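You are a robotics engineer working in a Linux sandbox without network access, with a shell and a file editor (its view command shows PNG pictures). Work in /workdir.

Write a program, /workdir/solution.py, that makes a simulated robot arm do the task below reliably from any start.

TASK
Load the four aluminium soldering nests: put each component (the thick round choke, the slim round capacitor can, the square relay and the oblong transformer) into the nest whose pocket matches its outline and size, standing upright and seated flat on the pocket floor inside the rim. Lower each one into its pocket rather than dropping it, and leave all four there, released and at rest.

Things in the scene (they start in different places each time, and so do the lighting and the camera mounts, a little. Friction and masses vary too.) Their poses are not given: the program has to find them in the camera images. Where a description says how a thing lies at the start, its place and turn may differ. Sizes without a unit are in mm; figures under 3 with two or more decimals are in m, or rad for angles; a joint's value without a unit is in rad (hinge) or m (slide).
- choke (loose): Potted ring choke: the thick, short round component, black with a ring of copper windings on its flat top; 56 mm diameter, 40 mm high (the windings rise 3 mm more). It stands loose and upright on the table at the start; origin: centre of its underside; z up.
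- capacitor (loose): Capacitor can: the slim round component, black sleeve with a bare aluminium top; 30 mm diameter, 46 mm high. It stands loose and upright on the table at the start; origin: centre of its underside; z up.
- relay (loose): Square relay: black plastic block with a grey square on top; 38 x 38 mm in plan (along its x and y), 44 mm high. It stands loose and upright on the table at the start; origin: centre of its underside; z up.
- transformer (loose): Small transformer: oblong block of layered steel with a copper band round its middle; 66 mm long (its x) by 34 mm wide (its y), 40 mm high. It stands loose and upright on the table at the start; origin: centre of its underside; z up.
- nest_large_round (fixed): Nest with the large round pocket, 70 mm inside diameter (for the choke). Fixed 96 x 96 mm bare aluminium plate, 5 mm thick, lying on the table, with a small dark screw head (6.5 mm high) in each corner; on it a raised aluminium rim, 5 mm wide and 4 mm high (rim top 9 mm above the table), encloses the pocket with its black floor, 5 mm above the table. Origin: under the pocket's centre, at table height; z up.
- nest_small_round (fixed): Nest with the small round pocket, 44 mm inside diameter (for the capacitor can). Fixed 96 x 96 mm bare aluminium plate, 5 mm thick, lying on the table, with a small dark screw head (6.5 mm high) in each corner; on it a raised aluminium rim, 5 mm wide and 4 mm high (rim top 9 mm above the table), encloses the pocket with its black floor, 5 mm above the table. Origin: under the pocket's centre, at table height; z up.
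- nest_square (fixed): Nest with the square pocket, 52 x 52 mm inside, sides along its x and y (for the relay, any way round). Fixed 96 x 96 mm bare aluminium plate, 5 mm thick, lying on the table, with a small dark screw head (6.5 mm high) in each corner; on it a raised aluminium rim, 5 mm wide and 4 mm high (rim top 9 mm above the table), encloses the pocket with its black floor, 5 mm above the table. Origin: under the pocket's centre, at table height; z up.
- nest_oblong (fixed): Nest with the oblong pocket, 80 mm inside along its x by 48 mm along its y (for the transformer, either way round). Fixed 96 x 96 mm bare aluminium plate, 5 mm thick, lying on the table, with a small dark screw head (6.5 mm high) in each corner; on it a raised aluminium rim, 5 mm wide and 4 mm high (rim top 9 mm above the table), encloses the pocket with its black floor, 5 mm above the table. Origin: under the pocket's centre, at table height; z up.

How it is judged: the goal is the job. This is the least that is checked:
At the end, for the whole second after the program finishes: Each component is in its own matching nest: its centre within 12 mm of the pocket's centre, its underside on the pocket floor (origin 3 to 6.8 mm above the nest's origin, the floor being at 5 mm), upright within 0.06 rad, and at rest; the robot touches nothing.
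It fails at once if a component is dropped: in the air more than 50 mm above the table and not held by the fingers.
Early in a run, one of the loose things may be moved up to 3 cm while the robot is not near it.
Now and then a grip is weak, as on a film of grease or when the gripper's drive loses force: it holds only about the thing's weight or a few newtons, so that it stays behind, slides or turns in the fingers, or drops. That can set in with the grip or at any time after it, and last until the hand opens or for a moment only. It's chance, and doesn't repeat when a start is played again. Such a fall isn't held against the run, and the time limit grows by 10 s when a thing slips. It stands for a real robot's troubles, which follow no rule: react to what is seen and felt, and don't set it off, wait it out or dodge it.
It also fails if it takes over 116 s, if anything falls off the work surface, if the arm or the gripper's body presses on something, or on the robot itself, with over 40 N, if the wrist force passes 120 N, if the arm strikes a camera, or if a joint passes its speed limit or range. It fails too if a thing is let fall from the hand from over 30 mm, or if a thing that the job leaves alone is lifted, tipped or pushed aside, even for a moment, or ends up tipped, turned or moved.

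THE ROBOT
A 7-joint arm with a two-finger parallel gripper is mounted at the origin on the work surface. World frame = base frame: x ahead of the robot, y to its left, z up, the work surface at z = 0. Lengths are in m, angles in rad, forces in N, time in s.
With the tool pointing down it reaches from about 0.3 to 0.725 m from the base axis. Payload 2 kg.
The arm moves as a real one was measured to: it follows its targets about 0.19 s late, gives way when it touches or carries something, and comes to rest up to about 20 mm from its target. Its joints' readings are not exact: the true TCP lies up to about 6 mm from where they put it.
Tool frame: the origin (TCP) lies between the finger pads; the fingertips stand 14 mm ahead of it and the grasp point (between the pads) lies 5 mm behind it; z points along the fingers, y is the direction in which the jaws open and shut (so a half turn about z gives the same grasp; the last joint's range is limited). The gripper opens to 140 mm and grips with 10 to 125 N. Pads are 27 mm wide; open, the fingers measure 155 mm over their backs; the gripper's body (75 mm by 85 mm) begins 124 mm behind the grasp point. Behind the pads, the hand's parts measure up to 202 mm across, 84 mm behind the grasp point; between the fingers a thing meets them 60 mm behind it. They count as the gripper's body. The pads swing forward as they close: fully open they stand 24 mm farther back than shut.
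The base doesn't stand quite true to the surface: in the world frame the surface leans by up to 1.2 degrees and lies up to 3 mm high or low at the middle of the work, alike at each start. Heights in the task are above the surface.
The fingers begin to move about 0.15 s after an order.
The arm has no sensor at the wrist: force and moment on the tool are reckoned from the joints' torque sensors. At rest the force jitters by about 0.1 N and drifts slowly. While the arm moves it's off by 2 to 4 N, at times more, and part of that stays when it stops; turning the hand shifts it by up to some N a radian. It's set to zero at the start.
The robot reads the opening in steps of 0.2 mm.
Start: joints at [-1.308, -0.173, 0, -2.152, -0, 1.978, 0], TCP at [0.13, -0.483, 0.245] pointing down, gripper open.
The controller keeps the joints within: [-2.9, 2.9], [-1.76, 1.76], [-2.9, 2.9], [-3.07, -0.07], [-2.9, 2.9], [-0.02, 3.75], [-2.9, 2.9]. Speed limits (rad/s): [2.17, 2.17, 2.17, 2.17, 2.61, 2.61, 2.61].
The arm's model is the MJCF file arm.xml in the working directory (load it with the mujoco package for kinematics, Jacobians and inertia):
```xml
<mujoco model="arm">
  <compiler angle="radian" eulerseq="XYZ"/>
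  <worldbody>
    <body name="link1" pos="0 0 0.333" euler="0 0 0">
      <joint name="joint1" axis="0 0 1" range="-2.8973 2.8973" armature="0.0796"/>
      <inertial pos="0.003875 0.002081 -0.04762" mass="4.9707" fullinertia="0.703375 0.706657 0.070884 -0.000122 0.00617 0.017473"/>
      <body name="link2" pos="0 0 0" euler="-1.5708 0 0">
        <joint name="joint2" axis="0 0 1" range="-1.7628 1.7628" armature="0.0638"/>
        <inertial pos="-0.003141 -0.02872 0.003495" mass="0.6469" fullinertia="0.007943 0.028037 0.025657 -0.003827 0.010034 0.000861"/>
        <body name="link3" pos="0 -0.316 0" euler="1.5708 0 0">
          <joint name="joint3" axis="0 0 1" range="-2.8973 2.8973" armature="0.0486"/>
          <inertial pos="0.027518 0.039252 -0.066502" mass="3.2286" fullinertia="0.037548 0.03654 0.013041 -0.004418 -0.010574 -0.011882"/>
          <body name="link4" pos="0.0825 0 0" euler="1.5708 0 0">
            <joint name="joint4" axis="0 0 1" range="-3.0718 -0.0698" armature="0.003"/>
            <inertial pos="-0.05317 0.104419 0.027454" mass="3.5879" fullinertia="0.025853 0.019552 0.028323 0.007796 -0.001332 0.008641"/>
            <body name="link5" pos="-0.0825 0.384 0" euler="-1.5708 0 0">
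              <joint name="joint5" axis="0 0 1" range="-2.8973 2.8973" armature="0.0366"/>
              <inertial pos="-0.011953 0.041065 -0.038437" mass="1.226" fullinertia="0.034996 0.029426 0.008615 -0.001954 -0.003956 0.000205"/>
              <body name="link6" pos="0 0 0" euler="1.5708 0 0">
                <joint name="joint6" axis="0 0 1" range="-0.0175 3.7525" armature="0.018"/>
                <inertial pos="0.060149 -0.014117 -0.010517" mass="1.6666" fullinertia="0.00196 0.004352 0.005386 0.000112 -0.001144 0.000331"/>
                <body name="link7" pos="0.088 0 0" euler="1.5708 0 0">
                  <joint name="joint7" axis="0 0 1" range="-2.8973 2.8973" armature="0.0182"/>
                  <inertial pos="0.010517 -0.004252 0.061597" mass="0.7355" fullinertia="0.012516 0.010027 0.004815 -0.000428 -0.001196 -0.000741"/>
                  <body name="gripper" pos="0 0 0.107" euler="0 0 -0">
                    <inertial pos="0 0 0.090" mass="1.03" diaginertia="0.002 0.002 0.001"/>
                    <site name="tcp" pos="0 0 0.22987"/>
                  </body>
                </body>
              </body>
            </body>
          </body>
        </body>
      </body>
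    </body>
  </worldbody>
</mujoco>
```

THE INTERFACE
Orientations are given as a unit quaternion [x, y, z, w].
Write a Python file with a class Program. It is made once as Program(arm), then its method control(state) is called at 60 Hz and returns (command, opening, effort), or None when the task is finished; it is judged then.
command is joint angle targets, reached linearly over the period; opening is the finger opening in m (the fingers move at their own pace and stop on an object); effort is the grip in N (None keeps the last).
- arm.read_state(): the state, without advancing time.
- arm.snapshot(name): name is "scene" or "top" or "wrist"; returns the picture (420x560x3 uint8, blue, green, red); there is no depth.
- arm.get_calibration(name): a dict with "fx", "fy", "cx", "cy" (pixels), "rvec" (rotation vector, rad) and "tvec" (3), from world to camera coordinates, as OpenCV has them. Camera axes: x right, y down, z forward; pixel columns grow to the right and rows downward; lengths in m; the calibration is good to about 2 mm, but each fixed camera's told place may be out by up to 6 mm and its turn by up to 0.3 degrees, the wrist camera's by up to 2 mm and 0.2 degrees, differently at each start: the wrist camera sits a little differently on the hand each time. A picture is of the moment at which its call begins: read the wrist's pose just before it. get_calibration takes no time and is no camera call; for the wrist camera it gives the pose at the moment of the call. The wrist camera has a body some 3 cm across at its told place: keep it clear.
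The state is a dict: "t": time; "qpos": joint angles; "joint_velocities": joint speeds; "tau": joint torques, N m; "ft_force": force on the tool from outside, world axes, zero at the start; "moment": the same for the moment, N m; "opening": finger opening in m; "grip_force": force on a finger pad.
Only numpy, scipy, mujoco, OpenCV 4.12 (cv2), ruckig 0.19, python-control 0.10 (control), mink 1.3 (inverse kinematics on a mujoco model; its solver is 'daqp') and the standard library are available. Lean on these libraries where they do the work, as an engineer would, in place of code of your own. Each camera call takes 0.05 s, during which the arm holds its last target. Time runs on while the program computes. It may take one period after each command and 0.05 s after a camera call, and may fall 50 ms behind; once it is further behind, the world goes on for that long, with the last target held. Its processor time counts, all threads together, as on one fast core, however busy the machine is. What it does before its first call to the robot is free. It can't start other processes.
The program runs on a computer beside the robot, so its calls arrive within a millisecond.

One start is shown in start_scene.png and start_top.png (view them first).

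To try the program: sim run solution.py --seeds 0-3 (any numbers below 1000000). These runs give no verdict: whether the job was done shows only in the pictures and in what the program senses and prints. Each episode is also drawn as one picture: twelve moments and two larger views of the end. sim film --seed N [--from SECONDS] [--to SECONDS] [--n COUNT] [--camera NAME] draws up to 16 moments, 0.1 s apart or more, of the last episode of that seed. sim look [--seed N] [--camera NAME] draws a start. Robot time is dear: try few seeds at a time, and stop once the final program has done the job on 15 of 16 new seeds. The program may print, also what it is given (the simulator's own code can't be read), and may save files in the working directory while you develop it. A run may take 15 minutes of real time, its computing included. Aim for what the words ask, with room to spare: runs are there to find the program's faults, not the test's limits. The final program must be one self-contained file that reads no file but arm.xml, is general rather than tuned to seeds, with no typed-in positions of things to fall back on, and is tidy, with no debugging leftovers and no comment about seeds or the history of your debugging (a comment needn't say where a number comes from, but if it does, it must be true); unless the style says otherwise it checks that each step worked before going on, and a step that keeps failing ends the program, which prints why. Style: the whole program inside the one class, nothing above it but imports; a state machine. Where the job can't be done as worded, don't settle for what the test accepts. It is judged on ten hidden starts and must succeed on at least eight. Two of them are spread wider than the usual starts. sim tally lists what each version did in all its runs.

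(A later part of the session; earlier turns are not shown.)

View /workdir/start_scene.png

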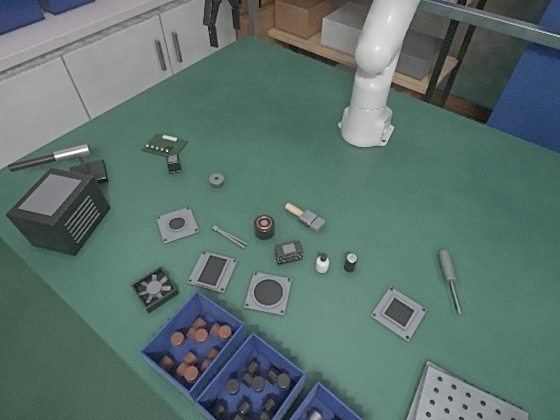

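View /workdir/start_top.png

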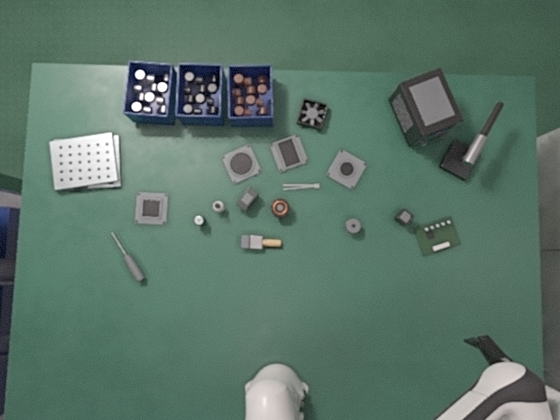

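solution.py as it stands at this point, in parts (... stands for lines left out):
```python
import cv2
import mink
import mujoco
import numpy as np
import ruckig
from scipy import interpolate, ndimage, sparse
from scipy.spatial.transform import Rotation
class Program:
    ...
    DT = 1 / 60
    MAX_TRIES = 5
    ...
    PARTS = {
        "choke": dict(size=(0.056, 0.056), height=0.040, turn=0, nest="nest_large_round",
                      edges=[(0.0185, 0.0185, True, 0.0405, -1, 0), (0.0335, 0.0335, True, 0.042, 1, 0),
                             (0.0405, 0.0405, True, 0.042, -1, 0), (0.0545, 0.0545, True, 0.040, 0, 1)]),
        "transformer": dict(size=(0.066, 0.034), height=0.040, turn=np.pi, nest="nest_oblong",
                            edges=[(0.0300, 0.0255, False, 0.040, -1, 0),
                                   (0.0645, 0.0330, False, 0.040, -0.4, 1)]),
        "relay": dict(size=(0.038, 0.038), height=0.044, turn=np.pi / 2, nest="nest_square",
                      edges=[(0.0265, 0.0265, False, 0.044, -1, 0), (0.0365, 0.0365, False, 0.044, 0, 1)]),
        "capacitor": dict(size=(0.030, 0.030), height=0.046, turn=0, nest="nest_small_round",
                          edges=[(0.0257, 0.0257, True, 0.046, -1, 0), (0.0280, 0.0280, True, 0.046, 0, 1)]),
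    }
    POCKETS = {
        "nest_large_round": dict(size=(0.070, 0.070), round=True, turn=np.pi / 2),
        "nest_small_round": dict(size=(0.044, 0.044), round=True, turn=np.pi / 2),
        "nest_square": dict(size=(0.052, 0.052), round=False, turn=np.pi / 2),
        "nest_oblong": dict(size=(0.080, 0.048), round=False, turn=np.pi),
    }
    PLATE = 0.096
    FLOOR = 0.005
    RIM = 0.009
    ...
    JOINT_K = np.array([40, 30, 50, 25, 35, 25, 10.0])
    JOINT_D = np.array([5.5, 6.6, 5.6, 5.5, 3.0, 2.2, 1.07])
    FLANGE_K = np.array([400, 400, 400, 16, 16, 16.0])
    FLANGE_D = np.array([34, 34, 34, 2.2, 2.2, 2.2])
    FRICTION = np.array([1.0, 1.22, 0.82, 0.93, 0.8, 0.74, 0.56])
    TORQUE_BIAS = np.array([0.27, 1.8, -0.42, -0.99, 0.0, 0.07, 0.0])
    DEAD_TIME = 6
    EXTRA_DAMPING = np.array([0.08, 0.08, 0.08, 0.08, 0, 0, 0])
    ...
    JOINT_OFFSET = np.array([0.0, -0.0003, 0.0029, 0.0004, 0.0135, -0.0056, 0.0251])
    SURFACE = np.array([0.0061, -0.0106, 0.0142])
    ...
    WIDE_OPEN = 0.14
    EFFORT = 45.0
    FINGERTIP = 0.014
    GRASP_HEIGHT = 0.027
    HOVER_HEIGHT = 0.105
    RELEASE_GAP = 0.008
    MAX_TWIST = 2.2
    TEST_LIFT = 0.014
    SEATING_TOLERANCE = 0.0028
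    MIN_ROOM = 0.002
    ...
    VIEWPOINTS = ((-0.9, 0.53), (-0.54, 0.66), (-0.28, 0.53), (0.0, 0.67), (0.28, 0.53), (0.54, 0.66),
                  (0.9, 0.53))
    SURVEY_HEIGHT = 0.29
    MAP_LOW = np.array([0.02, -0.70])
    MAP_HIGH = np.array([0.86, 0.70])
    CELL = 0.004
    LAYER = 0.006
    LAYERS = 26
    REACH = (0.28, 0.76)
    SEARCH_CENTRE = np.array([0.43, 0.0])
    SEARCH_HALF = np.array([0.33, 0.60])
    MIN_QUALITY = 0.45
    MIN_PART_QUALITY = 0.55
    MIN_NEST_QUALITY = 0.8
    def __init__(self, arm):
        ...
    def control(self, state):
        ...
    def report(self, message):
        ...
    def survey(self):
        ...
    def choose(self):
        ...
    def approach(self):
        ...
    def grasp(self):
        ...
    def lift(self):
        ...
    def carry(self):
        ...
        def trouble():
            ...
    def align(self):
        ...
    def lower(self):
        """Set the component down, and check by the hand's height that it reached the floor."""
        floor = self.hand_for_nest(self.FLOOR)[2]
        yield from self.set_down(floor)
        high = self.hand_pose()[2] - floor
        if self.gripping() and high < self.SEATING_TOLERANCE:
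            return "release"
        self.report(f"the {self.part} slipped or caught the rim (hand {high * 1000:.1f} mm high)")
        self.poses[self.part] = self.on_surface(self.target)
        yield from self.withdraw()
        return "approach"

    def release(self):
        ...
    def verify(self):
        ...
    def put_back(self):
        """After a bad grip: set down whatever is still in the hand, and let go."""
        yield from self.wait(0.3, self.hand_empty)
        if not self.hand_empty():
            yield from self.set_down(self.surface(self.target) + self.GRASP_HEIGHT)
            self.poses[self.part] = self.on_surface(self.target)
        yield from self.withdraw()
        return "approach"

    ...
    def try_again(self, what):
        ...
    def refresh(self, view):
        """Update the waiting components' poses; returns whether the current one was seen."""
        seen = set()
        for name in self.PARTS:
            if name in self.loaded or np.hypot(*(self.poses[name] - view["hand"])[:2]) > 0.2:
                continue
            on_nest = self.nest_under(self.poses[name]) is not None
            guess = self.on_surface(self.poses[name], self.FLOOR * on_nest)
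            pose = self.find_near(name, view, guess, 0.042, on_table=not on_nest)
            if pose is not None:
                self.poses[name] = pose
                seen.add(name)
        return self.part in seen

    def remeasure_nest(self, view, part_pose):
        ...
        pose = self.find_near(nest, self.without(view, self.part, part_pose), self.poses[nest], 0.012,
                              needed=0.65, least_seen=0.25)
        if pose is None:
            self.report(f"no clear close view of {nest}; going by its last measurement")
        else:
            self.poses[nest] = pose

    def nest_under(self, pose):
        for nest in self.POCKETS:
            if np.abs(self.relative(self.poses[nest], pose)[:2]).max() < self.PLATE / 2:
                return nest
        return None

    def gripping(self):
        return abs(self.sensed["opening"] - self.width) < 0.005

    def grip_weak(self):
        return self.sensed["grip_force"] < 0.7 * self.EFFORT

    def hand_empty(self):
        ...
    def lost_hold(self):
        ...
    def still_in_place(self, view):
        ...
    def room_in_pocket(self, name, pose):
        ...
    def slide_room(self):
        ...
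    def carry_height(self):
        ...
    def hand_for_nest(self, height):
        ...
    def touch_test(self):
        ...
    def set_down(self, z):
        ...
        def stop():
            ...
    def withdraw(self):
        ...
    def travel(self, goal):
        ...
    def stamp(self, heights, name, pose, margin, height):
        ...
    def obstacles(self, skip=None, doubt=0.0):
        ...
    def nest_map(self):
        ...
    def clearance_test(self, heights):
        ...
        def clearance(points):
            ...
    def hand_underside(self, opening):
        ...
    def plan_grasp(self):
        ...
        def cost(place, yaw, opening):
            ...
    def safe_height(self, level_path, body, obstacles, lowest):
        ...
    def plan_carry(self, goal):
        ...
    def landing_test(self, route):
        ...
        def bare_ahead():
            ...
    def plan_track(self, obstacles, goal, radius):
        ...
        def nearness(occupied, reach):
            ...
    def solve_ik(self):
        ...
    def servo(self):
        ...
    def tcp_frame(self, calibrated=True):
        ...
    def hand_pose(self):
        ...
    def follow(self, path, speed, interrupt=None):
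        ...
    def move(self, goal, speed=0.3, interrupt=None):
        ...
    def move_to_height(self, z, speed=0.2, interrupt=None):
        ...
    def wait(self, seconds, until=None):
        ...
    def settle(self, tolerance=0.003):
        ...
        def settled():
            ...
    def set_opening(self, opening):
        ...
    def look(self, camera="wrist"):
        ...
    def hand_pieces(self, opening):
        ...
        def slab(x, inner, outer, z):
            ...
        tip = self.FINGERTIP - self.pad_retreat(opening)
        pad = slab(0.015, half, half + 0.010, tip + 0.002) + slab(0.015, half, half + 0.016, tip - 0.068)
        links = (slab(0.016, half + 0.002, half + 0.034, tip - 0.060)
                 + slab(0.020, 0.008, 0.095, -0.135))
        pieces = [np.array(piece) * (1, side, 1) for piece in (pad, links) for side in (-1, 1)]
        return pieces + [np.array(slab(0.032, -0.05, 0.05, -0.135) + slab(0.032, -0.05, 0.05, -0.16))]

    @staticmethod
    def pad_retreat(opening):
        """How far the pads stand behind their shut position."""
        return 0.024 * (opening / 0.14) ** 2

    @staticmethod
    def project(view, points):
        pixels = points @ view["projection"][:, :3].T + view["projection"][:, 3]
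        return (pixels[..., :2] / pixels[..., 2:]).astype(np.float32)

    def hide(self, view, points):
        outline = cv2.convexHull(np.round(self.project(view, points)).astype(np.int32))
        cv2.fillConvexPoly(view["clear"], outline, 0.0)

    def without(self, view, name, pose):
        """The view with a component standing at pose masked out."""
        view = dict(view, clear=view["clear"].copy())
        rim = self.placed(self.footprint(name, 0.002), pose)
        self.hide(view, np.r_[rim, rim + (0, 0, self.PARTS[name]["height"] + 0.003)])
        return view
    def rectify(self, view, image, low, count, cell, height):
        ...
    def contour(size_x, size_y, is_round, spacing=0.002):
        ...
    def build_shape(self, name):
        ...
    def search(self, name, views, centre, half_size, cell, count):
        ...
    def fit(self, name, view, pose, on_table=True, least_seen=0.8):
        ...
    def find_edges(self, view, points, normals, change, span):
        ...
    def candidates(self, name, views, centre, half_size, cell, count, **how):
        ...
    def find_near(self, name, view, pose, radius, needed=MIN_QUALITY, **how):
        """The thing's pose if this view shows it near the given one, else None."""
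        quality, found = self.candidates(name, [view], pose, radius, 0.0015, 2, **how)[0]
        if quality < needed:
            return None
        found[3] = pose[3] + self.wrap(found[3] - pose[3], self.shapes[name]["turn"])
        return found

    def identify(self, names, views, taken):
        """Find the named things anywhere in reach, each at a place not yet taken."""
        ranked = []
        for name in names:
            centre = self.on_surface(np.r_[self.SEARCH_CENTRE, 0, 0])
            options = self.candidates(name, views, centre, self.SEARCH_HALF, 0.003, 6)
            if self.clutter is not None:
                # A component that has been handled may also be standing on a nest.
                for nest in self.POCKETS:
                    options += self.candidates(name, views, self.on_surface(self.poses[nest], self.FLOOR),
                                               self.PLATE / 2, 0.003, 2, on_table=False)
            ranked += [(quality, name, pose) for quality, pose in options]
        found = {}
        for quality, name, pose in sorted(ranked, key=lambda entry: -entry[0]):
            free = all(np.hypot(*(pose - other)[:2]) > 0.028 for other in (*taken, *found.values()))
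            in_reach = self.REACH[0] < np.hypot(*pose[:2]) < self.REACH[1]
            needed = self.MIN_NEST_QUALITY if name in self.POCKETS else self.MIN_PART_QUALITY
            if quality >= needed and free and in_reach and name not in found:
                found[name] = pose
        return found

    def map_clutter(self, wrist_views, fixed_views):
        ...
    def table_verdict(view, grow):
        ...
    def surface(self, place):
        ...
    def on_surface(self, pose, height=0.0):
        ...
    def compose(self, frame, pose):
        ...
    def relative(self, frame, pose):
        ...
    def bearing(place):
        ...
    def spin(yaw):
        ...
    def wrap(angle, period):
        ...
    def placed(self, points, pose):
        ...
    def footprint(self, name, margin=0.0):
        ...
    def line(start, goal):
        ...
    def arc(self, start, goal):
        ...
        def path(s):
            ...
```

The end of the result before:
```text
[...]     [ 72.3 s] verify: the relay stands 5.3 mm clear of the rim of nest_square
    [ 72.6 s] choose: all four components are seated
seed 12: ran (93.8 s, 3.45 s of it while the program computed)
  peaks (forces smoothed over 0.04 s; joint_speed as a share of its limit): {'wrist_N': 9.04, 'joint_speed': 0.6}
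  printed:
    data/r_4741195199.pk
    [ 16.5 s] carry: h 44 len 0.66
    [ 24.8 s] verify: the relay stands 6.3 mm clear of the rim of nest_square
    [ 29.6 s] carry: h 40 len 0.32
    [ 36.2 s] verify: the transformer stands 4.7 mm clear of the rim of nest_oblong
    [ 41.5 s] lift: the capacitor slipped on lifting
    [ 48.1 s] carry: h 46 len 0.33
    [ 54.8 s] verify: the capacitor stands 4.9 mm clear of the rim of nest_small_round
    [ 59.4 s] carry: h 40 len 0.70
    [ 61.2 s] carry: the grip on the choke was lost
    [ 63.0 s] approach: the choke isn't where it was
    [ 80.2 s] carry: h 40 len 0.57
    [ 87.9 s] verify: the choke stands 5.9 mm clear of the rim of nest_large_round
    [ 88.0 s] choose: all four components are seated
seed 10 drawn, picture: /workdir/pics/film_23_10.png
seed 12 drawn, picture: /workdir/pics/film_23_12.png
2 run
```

```bash
cd /workdir; python dev/show.py data/r_4741172697.pk 28 41 >/dev/null; cp m.png m3.png;  python dev/show.py data/r_4741195199.pk 37 82; python -c "
import cv2,numpy as np,pickle
cv2.imwrite('m.png',np.vstack([cv2.imread('m3.png')[700:960],cv2.imread('m.png')]))
P=pickle.load(open('data/r_4741195199.pk','rb'))[1]
cv2.imwrite('m3.png',[p['img'] for p in P if 62<p['st']['t']<63.5][0])"
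```

View /workdir/m.png

View /workdir/m2.png

View /workdir/m3.png

```text
38.4 approach capacitor 1.00 [ 1. -0.]
40.8 grasp capacitor 1.00 [ 0.4 -0.2  0. ]
41.5 lift capacitor 0.50 [-3.1 -0.3  0. ]
45.0 approach capacitor 0.99 [-0.5 -0.8]
47.5 grasp capacitor 1.00 [ 0.4 -0.3  0. ]
48.1 lift capacitor 1.00 [ 0. -0.  0.]
51.0 align capacitor 1.00 [-0.1  0.2 -0. ] | 0.95 [ 0.7  1.1 -0. ]
54.8 verify capacitor 1.00 [-0.5 -0.6]
56.4 approach choke 0.76 [1.2 0.6]
58.8 grasp choke 0.84 [ 0.3 -1.5  0. ]
59.4 lift choke 0.84 [-0. -0.  0.]
63.0 approach choke 0.21 [-2.9 43.7]
77.1 approach choke 0.71 [1.8 0.1]
79.5 grasp choke 0.80 [ 0.4 -1.3 -0. ]
80.2 lift choke 0.84 [-0.1 -0.   0. ]
```

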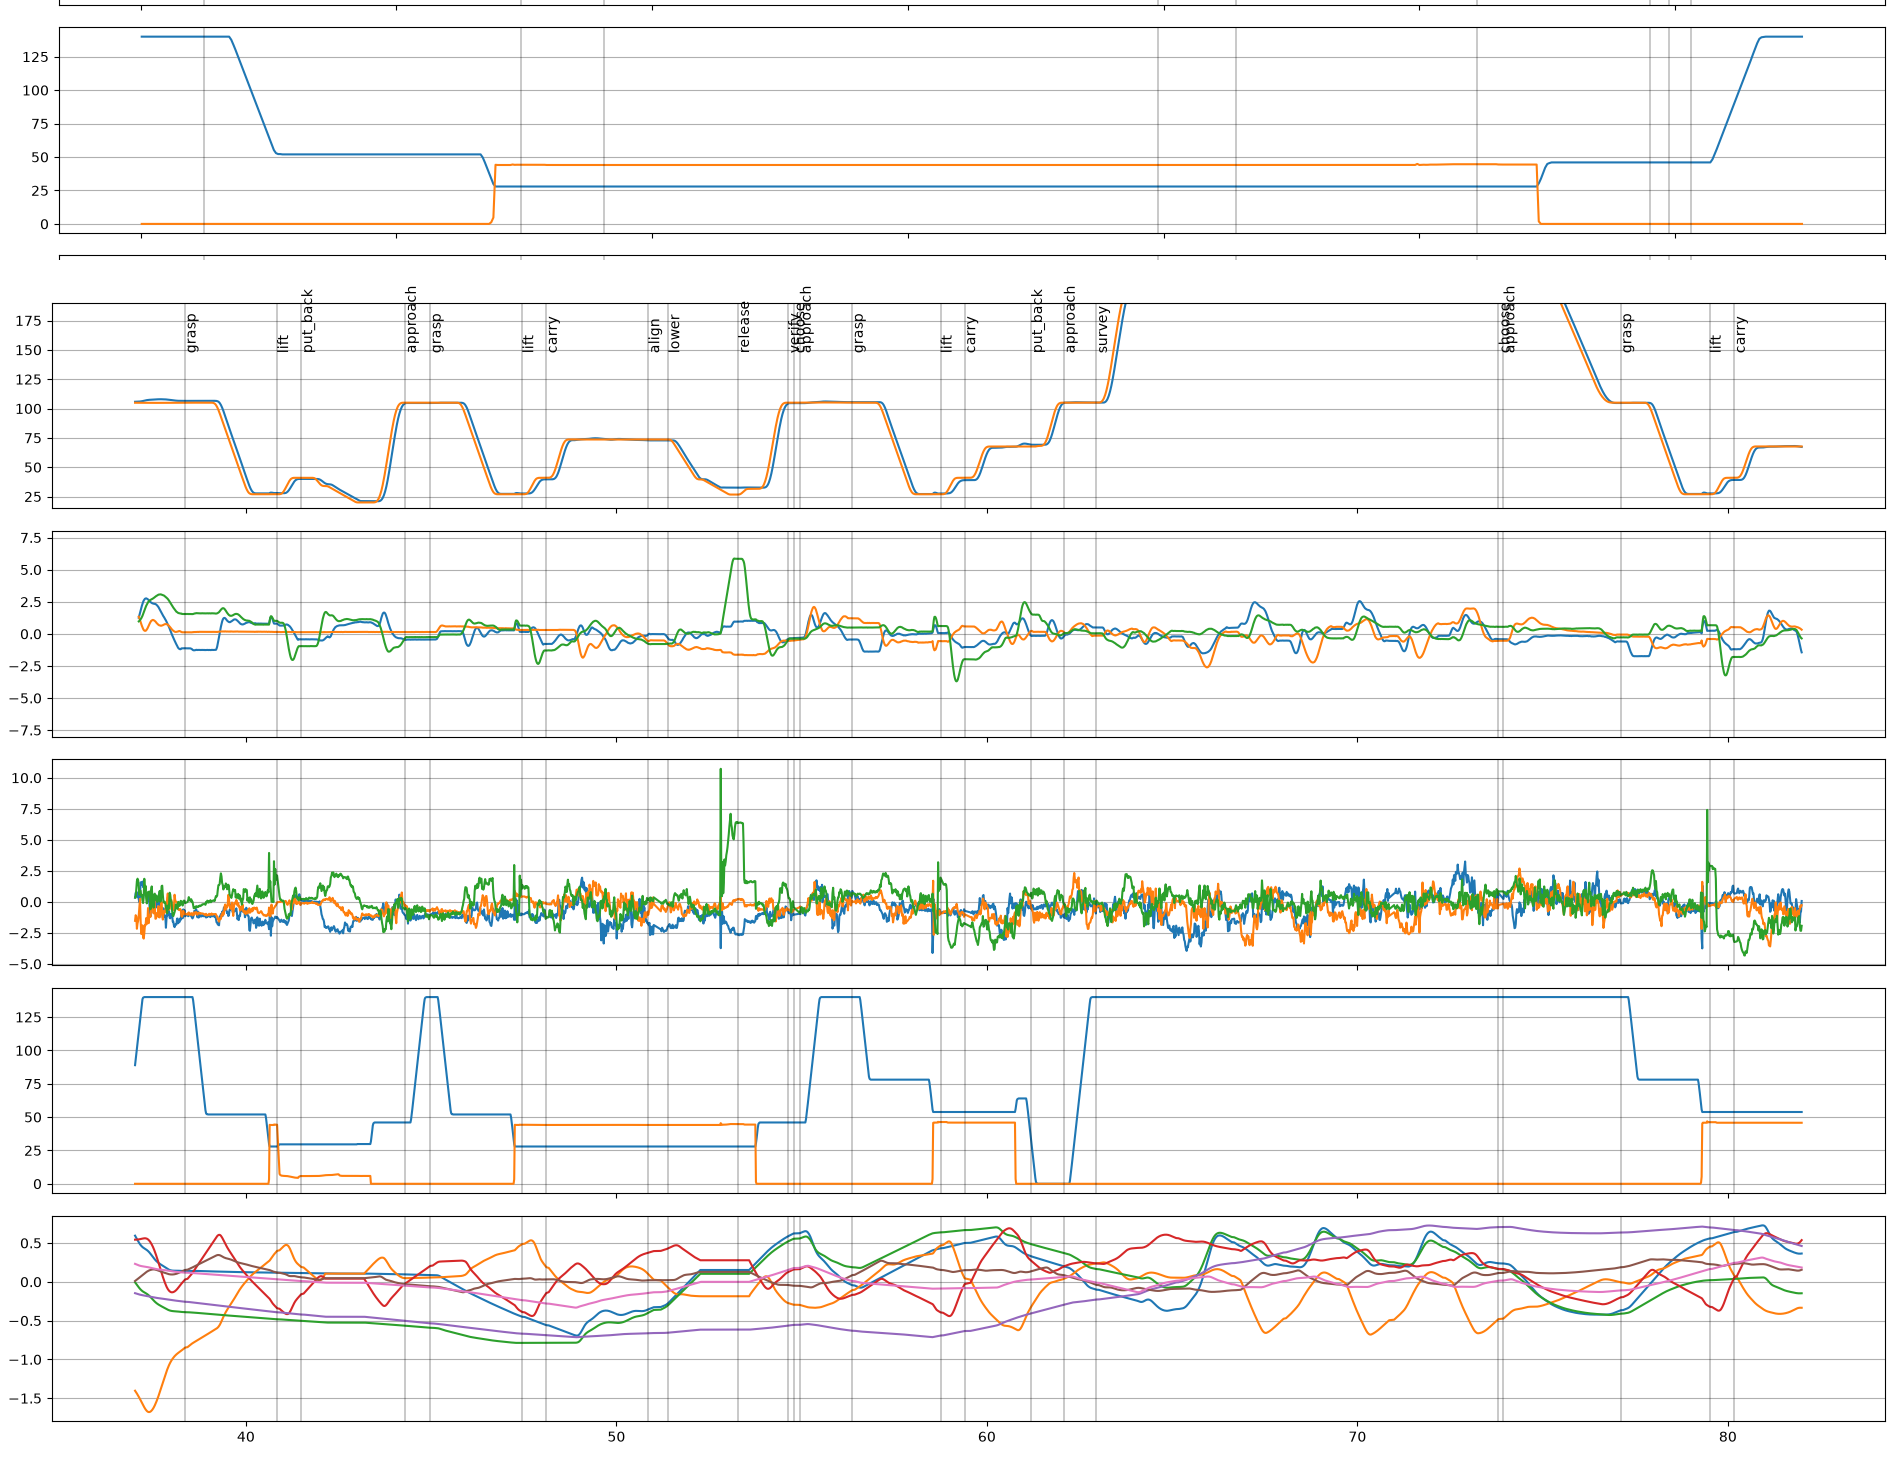

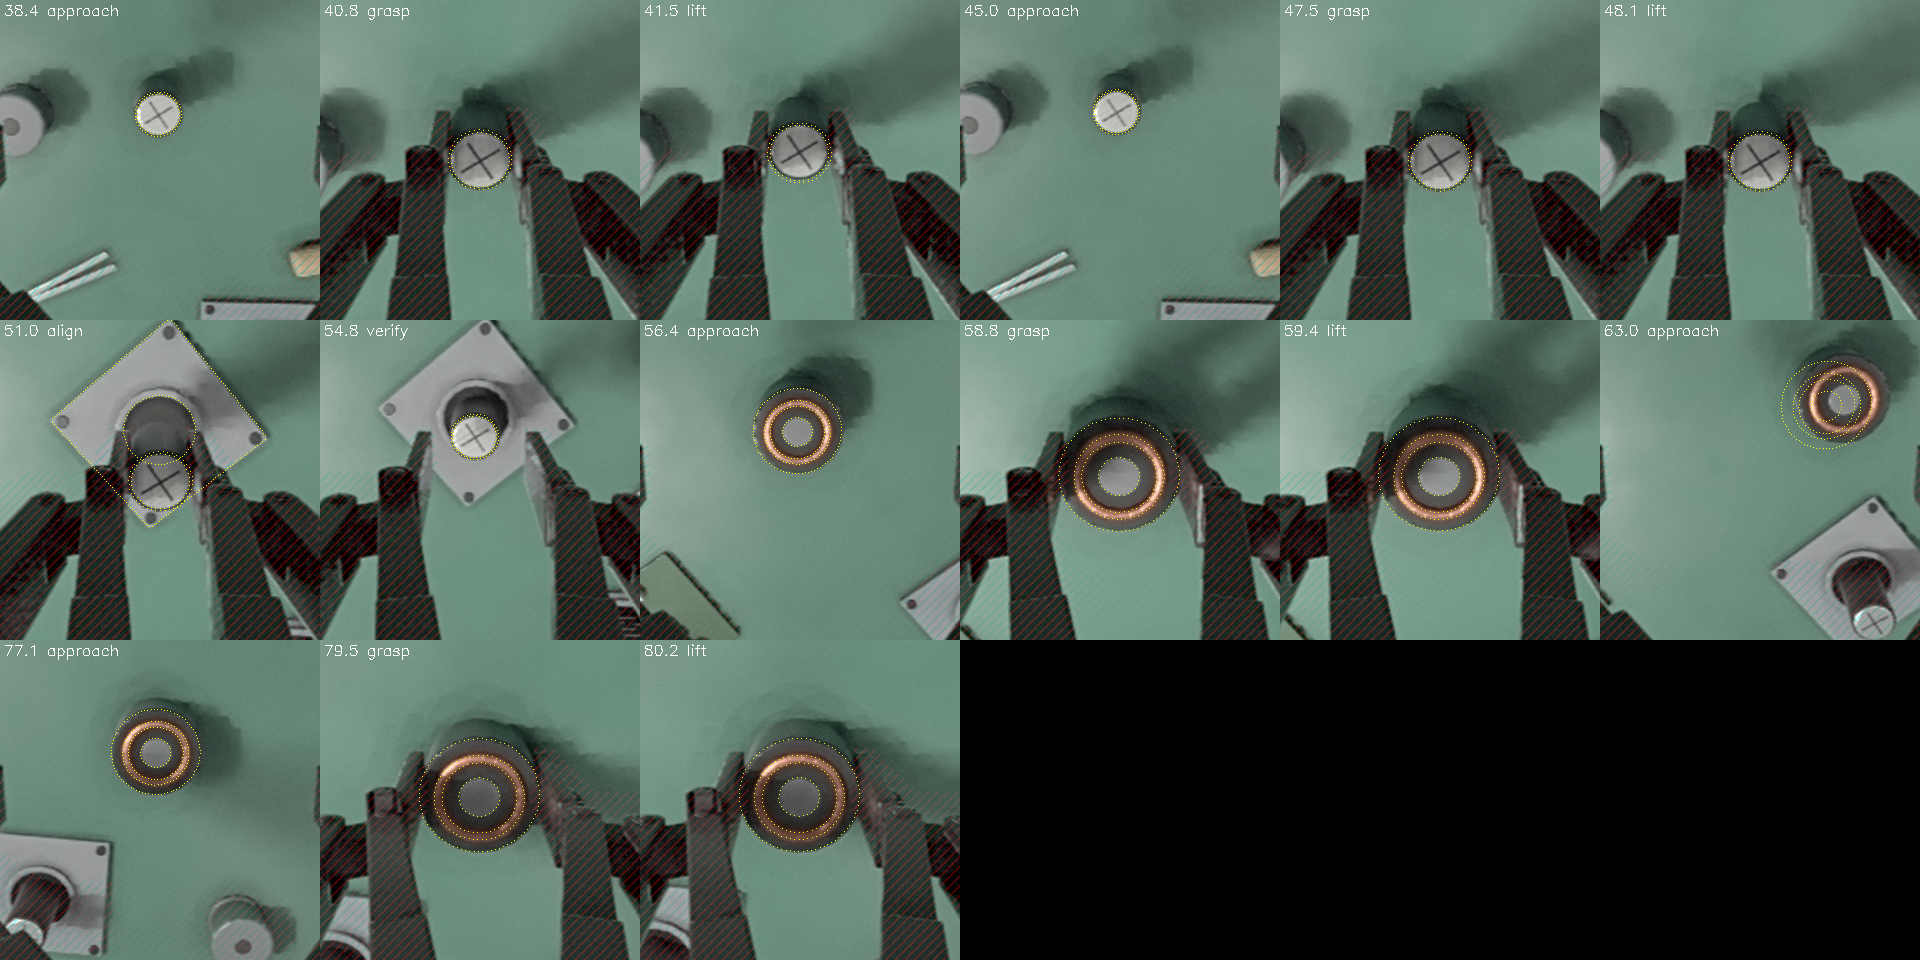

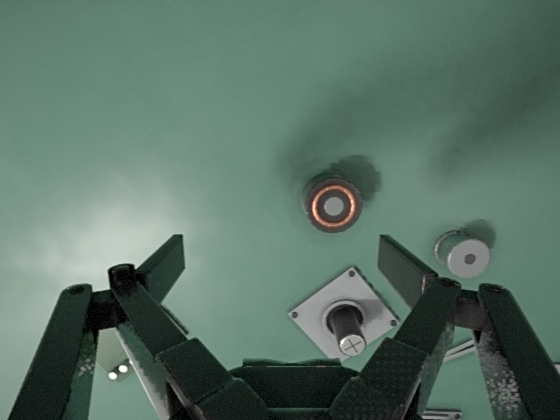

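```bash
cd /workdir; python - <<'E'
exec(open('dev/ed.py').read())
between('            on_nest = self.nest_under','        return self.part in seen','''            guess = self.resting(self.poses[name])
            radius = 0.075 if name == self.part and self.tries[name] > 1 else 0.042
            pose = self.find_near(name, view, guess, radius, self.MIN_PART_QUALITY, not self.over_nest(guess))
            others = [self.poses[other] for other in self.PARTS if other != name]
            if pose is not None and self.apart(pose, others):
                self.poses[name] = pose
                seen.add(name)
''')
rep('self.MIN_PART_QUALITY, not self.over_nest(guess))','self.MIN_PART_QUALITY,\n                                  on_table=not self.over_nest(guess))')
between('    def nest_under','    def gripping','''    def over_nest(self, pose):
        return any(np.abs(self.relative(self.poses[nest], pose)[:2]).max() < self.PLATE / 2
                   for nest in self.POCKETS)

    def resting(self, pose):
        """The pose brought down onto whatever is below it: a nest's plate or the table."""
        return self.on_surface(pose, self.FLOOR * self.over_nest(pose))

''')
rep('''            yield from self.set_down(self.surface(self.target) + self.GRASP_HEIGHT)
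            self.poses[self.part] = self.on_surface(self.target)
''','''            self.poses[self.part] = self.resting(self.target)
            yield from self.set_down(self.poses[self.part][2] + self.GRASP_HEIGHT)
''')
rep('self.poses[self.part] = self.on_surface(self.target)','self.poses[self.part] = self.resting(self.target)')
rep('''            free = all(np.hypot(*(pose - other)[:2]) > 0.028 for other in (*taken, *found.values()))
''','''            free = self.apart(pose, (*taken, *found.values()))
''')
rep('''    @staticmethod
    def spin(''','''    @staticmethod
    def distance(pose, other):
        return np.hypot(*(pose[:2] - other[:2]))

    def apart(self, pose, others):
        """Whether the pose is too far from all the others to be one of those things."""
        return all(self.distance(pose, other) > 0.028 for other in others)

    @staticmethod
    def spin(''')
import re
s,n=re.subn(r'np\.hypot\(\*\(([\w\.\[\]]+) - ([\w\.\[\]"]+)\)\[:2\]\)',r'self.distance(\1, \2)',s);print(n)
rep('''        if quality < needed:
            return None
        found[3]''','''        if quality < needed:
            return None
        found[3]''')
save()
E
cat solution.py; awk 'length>110' solution.py
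```

```text
6
import cv2
import mink
import mujoco
import numpy as np
import ruckig
from scipy import interpolate, ndimage, sparse
from scipy.spatial.transform import Rotation


class Program:
    """Loads four components into their soldering nests, guided by the wrist camera.

    A state machine: each state is a generator that yields once per control period and
    returns the name of the next state. A pose is [x, y, z, yaw]: of the downward-pointing
    TCP for the hand, of the origin for a component or a nest.
    """

    DT = 1 / 60
    MAX_TRIES = 5

    # size: plan (x, y); turn: the yaw that maps the outline onto itself, 0 if round.
    # edges: what the camera sees on the top, as (x size, y size, round, height, and how
    # brightness and greenness change on crossing it outwards).
    PARTS = {
        "choke": dict(size=(0.056, 0.056), height=0.040, turn=0, nest="nest_large_round",
                      edges=[(0.0185, 0.0185, True, 0.0405, -1, 0), (0.0335, 0.0335, True, 0.042, 1, 0),
                             (0.0405, 0.0405, True, 0.042, -1, 0), (0.0545, 0.0545, True, 0.040, 0, 1)]),
        "transformer": dict(size=(0.066, 0.034), height=0.040, turn=np.pi, nest="nest_oblong",
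                            edges=[(0.0300, 0.0255, False, 0.040, -1, 0),
                                   (0.0645, 0.0330, False, 0.040, -0.4, 1)]),
        "relay": dict(size=(0.038, 0.038), height=0.044, turn=np.pi / 2, nest="nest_square",
                      edges=[(0.0265, 0.0265, False, 0.044, -1, 0), (0.0365, 0.0365, False, 0.044, 0, 1)]),
        "capacitor": dict(size=(0.030, 0.030), height=0.046, turn=0, nest="nest_small_round",
                          edges=[(0.0257, 0.0257, True, 0.046, -1, 0), (0.0280, 0.0280, True, 0.046, 0, 1)]),
    }
    POCKETS = {
        "nest_large_round": dict(size=(0.070, 0.070), round=True, turn=np.pi / 2),
        "nest_small_round": dict(size=(0.044, 0.044), round=True, turn=np.pi / 2),
        "nest_square": dict(size=(0.052, 0.052), round=False, turn=np.pi / 2),
        "nest_oblong": dict(size=(0.080, 0.048), round=False, turn=np.pi),
    }
    PLATE = 0.096
    FLOOR = 0.005
    RIM = 0.009

    # The arm's servo, fitted to recorded motion: stiffness and damping in joint space and
    # at the flange, joint friction, steady torque error, and dead time in periods.
    JOINT_K = np.array([40, 30, 50, 25, 35, 25, 10.0])
    JOINT_D = np.array([5.5, 6.6, 5.6, 5.5, 3.0, 2.2, 1.07])
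    FLANGE_K = np.array([400, 400, 400, 16, 16, 16.0])
    FLANGE_D = np.array([34, 34, 34, 2.2, 2.2, 2.2])
    FRICTION = np.array([1.0, 1.22, 0.82, 0.93, 0.8, 0.74, 0.56])
    TORQUE_BIAS = np.array([0.27, 1.8, -0.42, -0.99, 0.0, 0.07, 0.0])
    DEAD_TIME = 6
    EXTRA_DAMPING = np.array([0.08, 0.08, 0.08, 0.08, 0, 0, 0])

    # Calibration of this cell from wrist pictures: what to add to the joint readings, and
    # the work surface's plane (height at the base axis, slope along x, slope along y).
    JOINT_OFFSET = np.array([0.0, -0.0003, 0.0029, 0.0004, 0.0135, -0.0056, 0.0251])
    SURFACE = np.array([0.0061, -0.0106, 0.0142])

    # The hand.
    WIDE_OPEN = 0.14
    EFFORT = 45.0
    FINGERTIP = 0.014
    GRASP_HEIGHT = 0.027
    HOVER_HEIGHT = 0.105
    RELEASE_GAP = 0.008
    MAX_TWIST = 2.2
    TEST_LIFT = 0.014
    SEATING_TOLERANCE = 0.0028
    MIN_ROOM = 0.002

    # The survey: viewpoints as (bearing, radius), and the mapped patch of table.
    VIEWPOINTS = ((-0.9, 0.53), (-0.54, 0.66), (-0.28, 0.53), (0.0, 0.67), (0.28, 0.53), (0.54, 0.66),
                  (0.9, 0.53))
    SURVEY_HEIGHT = 0.29
    MAP_LOW = np.array([0.02, -0.70])
    MAP_HIGH = np.array([0.86, 0.70])
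    CELL = 0.004
    LAYER = 0.006
    LAYERS = 26
    REACH = (0.28, 0.76)
    SEARCH_CENTRE = np.array([0.43, 0.0])
    SEARCH_HALF = np.array([0.33, 0.60])
    MIN_QUALITY = 0.45
    MIN_PART_QUALITY = 0.55
    MIN_NEST_QUALITY = 0.8

    def __init__(self, arm):
        self.arm = arm
        self.model = mujoco.MjModel.from_xml_path("arm.xml")
        self.data = mujoco.MjData(self.model)
        self.ik = mink.Configuration(self.model)
        self.tool_task = mink.FrameTask("tcp", "site", 1.0, 0.5, lm_damping=1e-3)
        self.elbow_task = mink.PostureTask(self.model, [0, 0, 0.05, 0, 0, 0, 0])
        self.elbow_task.set_target(np.zeros(7))
        self.shapes = {name: self.build_shape(name) for name in (*self.PARTS, *self.POCKETS)}

        self.sensed = arm.read_state()
        self.target = self.hand_pose()
        self.ik.update(self.sensed["qpos"] + self.JOINT_OFFSET)
        self.references = [self.solve_ik()] * (self.DEAD_TIME + 2)
        self.torque_trim = np.zeros(7)
        self.trimming = True
        self.held_up = 0.0
        self.opening = self.WIDE_OPEN

        self.poses = {}
        self.fixed_views = []
        self.clutter = None
        self.loaded = set()
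        self.tries = dict.fromkeys(("survey", *self.PARTS), 0)
        self.part = None
        self.grasp_yaw = None
        self.place_yaw = None
        self.width = None
        self.gap = None
        self.in_hand = None

        self.states = {
            "survey": self.survey, "choose": self.choose, "approach": self.approach,
            "grasp": self.grasp, "lift": self.lift, "carry": self.carry, "align": self.align,
            "lower": self.lower, "release": self.release, "verify": self.verify,
            "put_back": self.put_back,
        }
        self.state = "survey"
        self.activity = self.survey()

    def control(self, state):
        self.sensed = state
        while True:
            try:
                next(self.activity)
                return self.servo(), self.opening, self.EFFORT
            except StopIteration as transition:
                self.state = transition.value
                if self.state in ("done", "failed"):
                    return None
                self.activity = self.states[self.state]()

    def report(self, message):
        print(f"[{self.sensed['t']:5.1f} s] {self.state}: {message}")

    # ------------------------------------------------------------------ states

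    def survey(self):
        """Find the nests and the components, and map everything else as clutter."""
        if not self.try_again("survey"):
            return "failed"
        self.opening = self.WIDE_OPEN
        if not self.fixed_views:
            self.fixed_views = [self.look("top"), self.look("scene")]
        if self.target[2] < 0.2:
            yield from self.move_to_height(0.2)
        views = []
        for bearing, radius in self.VIEWPOINTS[::1 if self.target[1] < 0 else -1]:
            # A repeat looks from slightly different places, past other fingers and glare.
            bearing += 0.08 * self.wrap(self.tries["survey"] - 1, 3)
            place = radius * self.spin(bearing)[:, 0]
            yield from self.move(np.r_[place, self.SURVEY_HEIGHT, bearing], 0.4)
            yield from self.settle()
            views.append(self.look())
        for group in (self.POCKETS, self.PARTS):
            wanted = [name for name in group if name not in self.poses or self.clutter is None]
            known = [self.poses[name] for name in group if name not in wanted]
            self.poses.update(self.identify(wanted, views, known))
        missing = [name for name in self.shapes if name not in self.poses]
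        if missing:
            self.report(f"can't find {', '.join(missing)} standing upright")
            return "survey"
        if self.clutter is None:
            self.clutter = self.map_clutter(views, self.fixed_views)
        return "choose"

    def choose(self):
        """Take up the nearest component that isn't loaded yet."""
        yield
        waiting = [name for name in self.PARTS if name not in self.loaded]
        if not waiting:
            self.report("all four components are seated")
            return "done"
        self.part = min(waiting, key=lambda name: self.distance(self.poses[name], self.target))
        return "approach"

    def approach(self):
        """Hover over the component and measure its pose from close by."""
        if not self.try_again(self.part):
            return "failed"
        self.opening = self.WIDE_OPEN
        for _ in range(3):
            self.plan_grasp()
            expected = self.poses[self.part]
            yield from self.travel(np.r_[expected[:2], 0, self.grasp_yaw])
            yield from self.set_opening(self.WIDE_OPEN)
            yield from self.settle()
            if not self.refresh(self.look()):
                self.report(f"the {self.part} isn't where it was")
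                del self.poses[self.part]
                return "survey"
            if self.distance(self.poses[self.part], expected) < 0.012:
                self.plan_grasp()
                return "grasp"
            self.report(f"the {self.part} has moved")
        return "approach"

    def grasp(self):
        """Straddle the component, close on it, and note where it sits in the hand."""
        pose = self.poses[self.part]
        self.opening = self.width + 2 * self.gap
        yield from self.move(np.r_[pose[:2], self.target[2], self.grasp_yaw], 0.15)
        yield from self.set_opening(self.opening)
        yield from self.settle()
        if not (yield from self.move_to_height(pose[2] + self.GRASP_HEIGHT, 0.09, self.touch_test())):
            self.report(f"the fingers met something on the way down to the {self.part}")
            yield from self.withdraw()
            return "approach"
        yield from self.settle()
        self.opening = 0.0
        yield from self.wait(1.0, lambda: self.sensed["grip_force"] > 0.6 * self.EFFORT)
        yield from self.wait(0.2)
        view = self.look()
        held = self.find_near(self.part, view, pose, 0.005, on_table=False, least_seen=0.3)
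        if held is None or not self.gripping():
            self.report(f"no proper grip on the {self.part} (opening {self.sensed['opening']:.4f} m)")
            return "put_back"
        self.in_hand = self.relative(view["hand"], held)
        # The pads square a flat-sided component up more exactly than the camera can tell.
        self.in_hand[3] -= self.wrap(self.in_hand[3], np.pi / 2)
        return "lift"

    def lift(self):
        """Raise the component a little and check that it came along."""
        yield from self.move_to_height(self.target[2] + self.TEST_LIFT, 0.1)
        yield from self.settle()
        if not self.still_in_place(self.look()):
            self.report(f"the {self.part} slipped on lifting")
            return "put_back"
        if self.grip_weak():
            self.report(f"the grip on the {self.part} is weak ({self.sensed['grip_force']:.0f} N)")
            return "put_back"
        return "carry"

    def carry(self):
        """Take the component to a little above its nest, keeping over bare table if possible."""
        goal = self.hand_for_nest(self.carry_height())
        route = self.plan_carry(goal)
        bare_ahead = self.landing_test(route)

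        def trouble():
            return self.lost_hold() or (self.grip_weak() and bare_ahead())
        start, end = route(np.array([0.0, 1.0]))
        for path in (self.line(self.target, start), route, self.line(end, goal)):
            if not (yield from self.follow(path, 0.2, trouble)):
                self.report(f"the grip on the {self.part} {'weakened' if self.gripping() else 'was lost'}")
                return "put_back"
        return "align"

    def align(self):
        """Centre the component over the pocket, measuring both in one picture."""
        for _ in range(3):
            yield from self.settle(0.0015)
            view = self.look()
            if not self.still_in_place(view):
                self.report(f"the {self.part} slipped on the way")
                return "put_back"
            self.remeasure_nest(view, self.compose(view["hand"], self.in_hand))
            goal = self.hand_for_nest(self.carry_height())
            error = self.distance(goal, view["hand"])
            yield from self.move(goal, 0.05)
            if error < 0.004:
                return "lower"
        self.report(f"can't centre the {self.part} over its pocket")
        return "put_back"

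    def lower(self):
        """Set the component down, and check by the hand's height that it reached the floor."""
        floor = self.hand_for_nest(self.FLOOR)[2]
        yield from self.set_down(floor)
        high = self.hand_pose()[2] - floor
        if self.gripping() and high < self.SEATING_TOLERANCE:
            return "release"
        self.report(f"the {self.part} slipped or caught the rim (hand {high * 1000:.1f} mm high)")
        self.poses[self.part] = self.resting(self.target)
        yield from self.withdraw()
        return "approach"

    def release(self):
        """Let go of the seated component and rise clear of it."""
        self.poses[self.part] = self.on_surface(self.compose(self.hand_pose(), self.in_hand), self.FLOOR)
        yield from self.withdraw()
        return "verify"

    def verify(self):
        """Check from above that the component stands inside the rim."""
        nest = self.PARTS[self.part]["nest"]
        yield from self.settle()
        view = self.look()
        pose = self.find_near(self.part, view, self.poses[self.part], 0.012, on_table=False)
        if pose is None:
            self.report(f"the {self.part} isn't standing in its nest")
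            return "approach"
        self.poses[self.part] = pose
        self.remeasure_nest(view, pose)
        room = self.room_in_pocket(self.part, pose)
        self.report(f"the {self.part} stands {room * 1000:.1f} mm clear of the rim of {nest}")
        if room < self.MIN_ROOM:
            return "approach"
        self.loaded.add(self.part)
        return "choose"

    def put_back(self):
        """After a bad grip: set down whatever is still in the hand, and let go."""
        yield from self.wait(0.3, self.hand_empty)
        if not self.hand_empty():
            self.poses[self.part] = self.resting(self.target)
            yield from self.set_down(self.poses[self.part][2] + self.GRASP_HEIGHT)
        yield from self.withdraw()
        return "approach"

    # ------------------------------------------------------------------ steps and checks

    def try_again(self, what):
        self.tries[what] += 1
        if self.tries[what] > self.MAX_TRIES:
            self.report(f"giving up: {what} failed {self.MAX_TRIES} times")
        return self.tries[what] <= self.MAX_TRIES

    def refresh(self, view):
        """Update the waiting components' poses; returns whether the current one was seen."""
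        seen = set()
        for name in self.PARTS:
            if name in self.loaded or self.distance(self.poses[name], view["hand"]) > 0.2:
                continue
            guess = self.resting(self.poses[name])
            radius = 0.075 if name == self.part and self.tries[name] > 1 else 0.042
            pose = self.find_near(name, view, guess, radius, self.MIN_PART_QUALITY,
< truncated lines 339-723 >
...icmethod
    def pad_retreat(opening):
        """How far the pads stand behind their shut position."""
        return 0.024 * (opening / 0.14) ** 2

    @staticmethod
    def project(view, points):
        pixels = points @ view["projection"][:, :3].T + view["projection"][:, 3]
        return (pixels[..., :2] / pixels[..., 2:]).astype(np.float32)

    def hide(self, view, points):
        outline = cv2.convexHull(np.round(self.project(view, points)).astype(np.int32))
        cv2.fillConvexPoly(view["clear"], outline, 0.0)

    def without(self, view, name, pose):
        """The view with a component standing at pose masked out."""
        view = dict(view, clear=view["clear"].copy())
        rim = self.placed(self.footprint(name, 0.002), pose)
        self.hide(view, np.r_[rim, rim + (0, 0, self.PARTS[name]["height"] + 0.003)])
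        return view

    def rectify(self, view, image, low, count, cell, height):
        """The image on a grid (rows y, columns x) at a height above the work surface."""
        grid = np.array([[cell, 0, low[0]], [0, cell, low[1]],
                         [*cell * self.SURFACE[1:], self.surface(low) + height], [0, 0, 1]])
        return cv2.warpPerspective(image, view["projection"] @ grid, tuple(map(int, count)),
                                   flags=cv2.INTER_LINEAR | cv2.WARP_INVERSE_MAP)

    @staticmethod
    def contour(size_x, size_y, is_round, spacing=0.002):
        """Points and outward normals along a circle, or a rectangle less its corners."""
        if is_round:
            angles = np.linspace(0, 2 * np.pi, int(np.pi * size_x / spacing), endpoint=False)
            normals = np.c_[np.cos(angles), np.sin(angles)]
            return normals * size_x / 2, normals
        points, normals = [], []
        for normal in np.array([(1, 0), (0, 1), (-1, 0), (0, -1.0)]):
            across, along = (size_x, size_y) if normal[0] else (size_y, size_x)
            for offset in np.linspace(-1, 1, int(along / spacing)) * (along / 2 - 0.002):
                points.append(normal * across / 2 + normal[::-1] * offset)
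                normals.append(normal)
        return np.array(points), np.array(normals)

    def build_shape(self, name):
        """A thing's edges seen from above, with the change in light and green across each."""
        if name in self.PARTS:
            edges, turn = self.PARTS[name]["edges"], self.PARTS[name]["turn"]
        else:
            pocket = self.POCKETS[name]
            edges = [(self.PLATE, self.PLATE, False, self.FLOOR, -0.4, 1),
                     (*pocket["size"], pocket["round"], self.RIM, 1, 0)]
            turn = pocket["turn"]
        rows = []
        for x, y, is_round, z, light, green in edges:
            points, normals = self.contour(x, y, is_round)
            rows.append(np.c_[points, np.full(len(points), z), normals,
                              np.tile((light, green), (len(points), 1))])
        rows = np.vstack(rows)
        return dict(points=rows[:, :3], normals=rows[:, 3:5], change=rows[:, 5:], turn=turn)

    def search(self, name, views, centre, half_size, cell, count):
        """The likeliest poses in a window, by correlating edge directions over all views."""
        shape = self.shapes[name]
        margin = int(np.linalg.norm(shape["points"][:, :2], axis=1).max() / cell) + 2
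        low = centre[:2] - half_size - margin * cell
        cells = np.ceil(2 * np.asarray(half_size) / cell) + np.full(2, 2 * margin + 1)
        lift = centre[2] - self.surface(centre)
        z = lift + shape["points"][:, 2].mean()
        field, cover = 0, 0
        for view in views:
            light, green, clear = (self.rectify(view, view[key], low, cells, cell, z)
                                   for key in ("light", "green", "clear"))
            clear = cv2.erode(clear, np.ones((5, 5)))
            slopes = []
            for channel in (light, 4 * green):
                smooth = cv2.GaussianBlur(channel, (0, 0), 0.6)
                dx, dy = cv2.Sobel(smooth, -1, 1, 0) / 8, cv2.Sobel(smooth, -1, 0, 1) / 8
                scale = clear / np.sqrt(dx * dx + dy * dy + (40 * cell) ** 2)
                slopes += [dx * scale, dy * scale]
            field, cover = field + np.array(slopes), cover + clear
        field = field / np.maximum(cover, 1)

        yaws = np.arange(0, shape["turn"] - 1e-6, np.radians(7.5)) if shape["turn"] else np.zeros(1)
        scores = []
        for yaw in yaws:
            spin = self.spin(yaw)
            column, row = (np.round(shape["points"][:, :2] @ spin.T / cell).astype(int) + margin).T
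            template = np.zeros((len(field), 2 * margin + 1, 2 * margin + 1), np.float32)
            slopes = shape["change"].T[:, None] * (spin @ shape["normals"].T)
            np.add.at(template, (slice(None), row, column), slopes.reshape(4, -1))
            scores.append(sum(cv2.matchTemplate(plane, kernel, cv2.TM_CCORR)
                              for plane, kernel in zip(field, template)))
        best, best_yaw = np.max(scores, axis=0), yaws[np.argmax(scores, axis=0)]
        poses = []
        for _ in range(count):
            column, row = cv2.minMaxLoc(best)[3]
            place = low + (np.array([column, row]) + margin) * cell
            poses.append(np.r_[place, self.surface(place) + lift, best_yaw[row, column]])
            cv2.circle(best, (column, row), int(0.012 / cell), -1e9, -1)
        return poses

    def fit(self, name, view, pose, on_table=True, least_seen=0.8):
        """Refine x, y and yaw of a pose on the edges found near it.

        Returns the pose and the share of the visible edge points that agree with it.
        Edges that show only against the green table are left out unless on_table.
        """
        shape = self.shapes[name]
        used = on_table | (shape["change"][:, 0] != 0)
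        pose = np.array(pose, float)
        # A component's edges lie close together: a long reach would mistake one for the next.
        for span in (0.003 if name in self.PARTS else 0.005, 0.003, 0.002):
            points = self.placed(shape["points"][used], pose)
            normals = shape["normals"][used] @ self.spin(pose[3]).T
            offsets, strengths, seen = self.find_edges(view, points, normals, shape["change"][used], span)
            if seen.mean() < least_seen:
                return pose, 0.0
            arms = points[:, :2] - pose[:2]
            rows = np.c_[normals, arms[:, 0] * normals[:, 1] - arms[:, 1] * normals[:, 0]]
            trust = seen * np.clip(strengths / 0.15, 0, 1) ** 2
            step = np.zeros(3)
            for scale in (span, span / 2, span / 3, span / 4):
                weighted = rows.T * trust / (1 + ((rows @ step - offsets) / scale) ** 2) ** 2
                step = np.linalg.solve(weighted @ rows + np.diag([0.1, 0.1, 1e-5]), weighted @ offsets)
            pose[[0, 1, 3]] += step
        pixel = (view["eye"][2] - points[0, 2]) / view["focal"]
        agrees = (np.abs(rows @ step - offsets) < 0.0003 + 0.8 * pixel) & (strengths > 0.08)
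        return pose, agrees[seen].mean()

    def find_edges(self, view, points, normals, change, span):
        """For each point: the offset along its normal to the best edge, and that edge's step."""
        pitch, gap = 0.00025, 4
        along = np.arange(-round(span / pitch) - gap, round(span / pitch) + gap + 1) * pitch
        lines = points[:, None] + along[:, None] * np.c_[normals, np.zeros(len(points))][:, None]
        pixels = self.project(view, lines)
        light, green, clear = (cv2.remap(view[key], pixels, None, cv2.INTER_CUBIC)
                               for key in ("light", "green", "clear"))
        steps = sum(np.maximum(profile[:, 2 * gap:] - profile[:, :-2 * gap], 0)
                    for profile in (change[:, :1] * light, 4 * change[:, 1:] * green))
        best = steps.argmax(axis=1)
        inside = (best > 0) & (best < steps.shape[1] - 1)
        return along[gap + best], steps.max(axis=1) * inside, clear.min(axis=1) > 0.99

    def candidates(self, name, views, centre, half_size, cell, count, **how):
        """(quality, pose) for the likeliest places in a window, best first.

        The best single view counts for half, so a thing that moved between views is still found.
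        """
        found = []
        for guess in self.search(name, views, centre, half_size, cell, count):
            fits = [self.fit(name, view, guess, **how) for view in views]
            shares = [share for _, share in fits if share] or [0.0]
            pose = max(fits, key=lambda fit: fit[1])[0]
            found.append(((max(shares) + np.mean(shares)) / 2, pose))
        return sorted(found, key=lambda candidate: -candidate[0])

    def find_near(self, name, view, pose, radius, needed=MIN_QUALITY, **how):
        """The thing's pose if this view shows it near the given one, else None."""
        quality, found = self.candidates(name, [view], pose, radius, 0.0015, 2, **how)[0]
        if quality < needed:
            return None
        found[3] = pose[3] + self.wrap(found[3] - pose[3], self.shapes[name]["turn"])
        return found

    def identify(self, names, views, taken):
        """Find the named things anywhere in reach, each at a place not yet taken."""
        ranked = []
        for name in names:
            centre = self.on_surface(np.r_[self.SEARCH_CENTRE, 0, 0])
            options = self.candidates(name, views, centre, self.SEARCH_HALF, 0.003, 6)
            if self.clutter is not None:
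                # A component that has been handled may also be standing on a nest.
                for nest in self.POCKETS:
                    options += self.candidates(name, views, self.on_surface(self.poses[nest], self.FLOOR),
                                               self.PLATE / 2, 0.003, 2, on_table=False)
            ranked += [(quality, name, pose) for quality, pose in options]
        found = {}
        for quality, name, pose in sorted(ranked, key=lambda entry: -entry[0]):
            free = self.apart(pose, (*taken, *found.values()))
            in_reach = self.REACH[0] < np.hypot(*pose[:2]) < self.REACH[1]
            needed = self.MIN_NEST_QUALITY if name in self.POCKETS else self.MIN_PART_QUALITY
            if quality >= needed and free and in_reach and name not in found:
                found[name] = pose
        return found

    def map_clutter(self, wrist_views, fixed_views):
        """Heights of all that isn't table, nest or component, carved out from the silhouettes."""
        cells = np.round((self.MAP_HIGH - self.MAP_LOW) / self.CELL)
        verdicts = ([self.table_verdict(view, 3) for view in wrist_views]
                    + [self.table_verdict(view, 7) for view in fixed_views])
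        heights = np.zeros(cells[::-1].astype(int), np.float32)
        standing = False
        for height in np.arange(1, self.LAYERS + 1) * self.LAYER:
            votes = np.array([self.rectify(view, verdict, self.MAP_LOW, cells, self.CELL, height - self.LAYER / 2)
                              for view, verdict in zip(wrist_views + fixed_views, verdicts)])
            filled = (votes.min(axis=0) > -0.5) & ((votes > 0.5).sum(axis=0) >= 2)
            # High up, silhouettes of different things cross by chance: ask for support below.
            standing = filled & (standing | (height < 0.06))
            heights[standing] = height
        for name, pose in self.poses.items():
            self.stamp(heights, name, pose, 0.010, 0.0)
        return ndimage.grey_opening(heights, 2)

    @staticmethod
    def table_verdict(view, grow):
        """Per pixel: -1 for bare table, +1 for something on it, 0 if the hand hides it."""
        green, blue = view["green"], view["blue"]
        table = (view["clear"] > 0) & (green > 0.08)
        usual_green, blue_share = np.median(green[table]), np.median(blue[table] / green[table])
        thing = (green < 0.55 * usual_green) | (np.abs(blue - blue_share * green) > 0.06)
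        thing = cv2.dilate((thing * view["clear"]).astype(np.float32), np.ones((grow, grow)))
        return (2 * thing - 1) * view["clear"]

    # ------------------------------------------------------------------ geometry

    def surface(self, place):
        return self.SURFACE[0] + np.asarray(place)[..., :2] @ self.SURFACE[1:]

    def on_surface(self, pose, height=0.0):
        return np.r_[pose[:2], self.surface(pose) + height, pose[3]]

    def compose(self, frame, pose):
        """The world pose of a pose given relative to frame."""
        return frame + np.r_[self.spin(frame[3]) @ pose[:2], pose[2:]]

    def relative(self, frame, pose):
        offset = pose - frame
        return np.r_[self.spin(-frame[3]) @ offset[:2], offset[2:]]

    @staticmethod
    def bearing(place):
        return np.arctan2(place[..., 1], place[..., 0])

    @staticmethod
    def distance(pose, other):
        return np.hypot(*(pose[:2] - other[:2]))

    def apart(self, pose, others):
        """Whether the pose is too far from all the others to be one of those things."""
        return all(self.distance(pose, other) > 0.028 for other in others)

    @staticmethod
    def spin(yaw):
        return np.array([[np.cos(yaw), -np.sin(yaw)], [np.sin(yaw), np.cos(yaw)]])

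    @staticmethod
    def wrap(angle, period):
        """The angle brought to within half a period of zero; 0 if there is no period."""
        return (angle + period / 2) % period - period / 2 if period else 0.0

    def placed(self, points, pose):
        return np.c_[points[:, :2] @ self.spin(pose[3]).T, points[:, 2]] + pose[:3]

    def footprint(self, name, margin=0.0):
        """Points round the underside of a component or a nest's plate, in its own frame."""
        part = self.PARTS.get(name, dict(size=(self.PLATE, self.PLATE), turn=np.pi / 2))
        half = np.array(part["size"]) / 2 + margin
        points, _ = self.contour(*2 * half, not part["turn"], 0.008)
        if part["turn"]:
            points = np.r_[points, half * [(1, 1), (1, -1), (-1, 1), (-1, -1)]]
        return np.c_[points, np.zeros(len(points))]

    @staticmethod
    def line(start, goal):
        start, run = np.array(start), np.array(goal) - start
        return lambda s: start + np.outer(s, run)

    def arc(self, start, goal):
        """A path that goes round the base instead of cutting close past it."""
        polar = self.line(*([np.hypot(*pose[:2]), self.bearing(pose), *pose[2:]] for pose in (start, goal)))

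        def path(s):
            radius, bearing, z, yaw = polar(s).T
            return np.c_[radius * np.cos(bearing), radius * np.sin(bearing), z, yaw]
        return path
                yaws = self.wrap(nest[3], part["turn"]) + quarter * np.pi / 2 + np.arange(-6, 7) * part["turn"]
                    place_costs[yaw, width] = cost(nest + (0, 0, self.FLOOR, 0), yaw, width + 2 * self.RELEASE_GAP)
            votes = np.array([self.rectify(view, verdict, self.MAP_LOW, cells, self.CELL, height - self.LAYER / 2)
```

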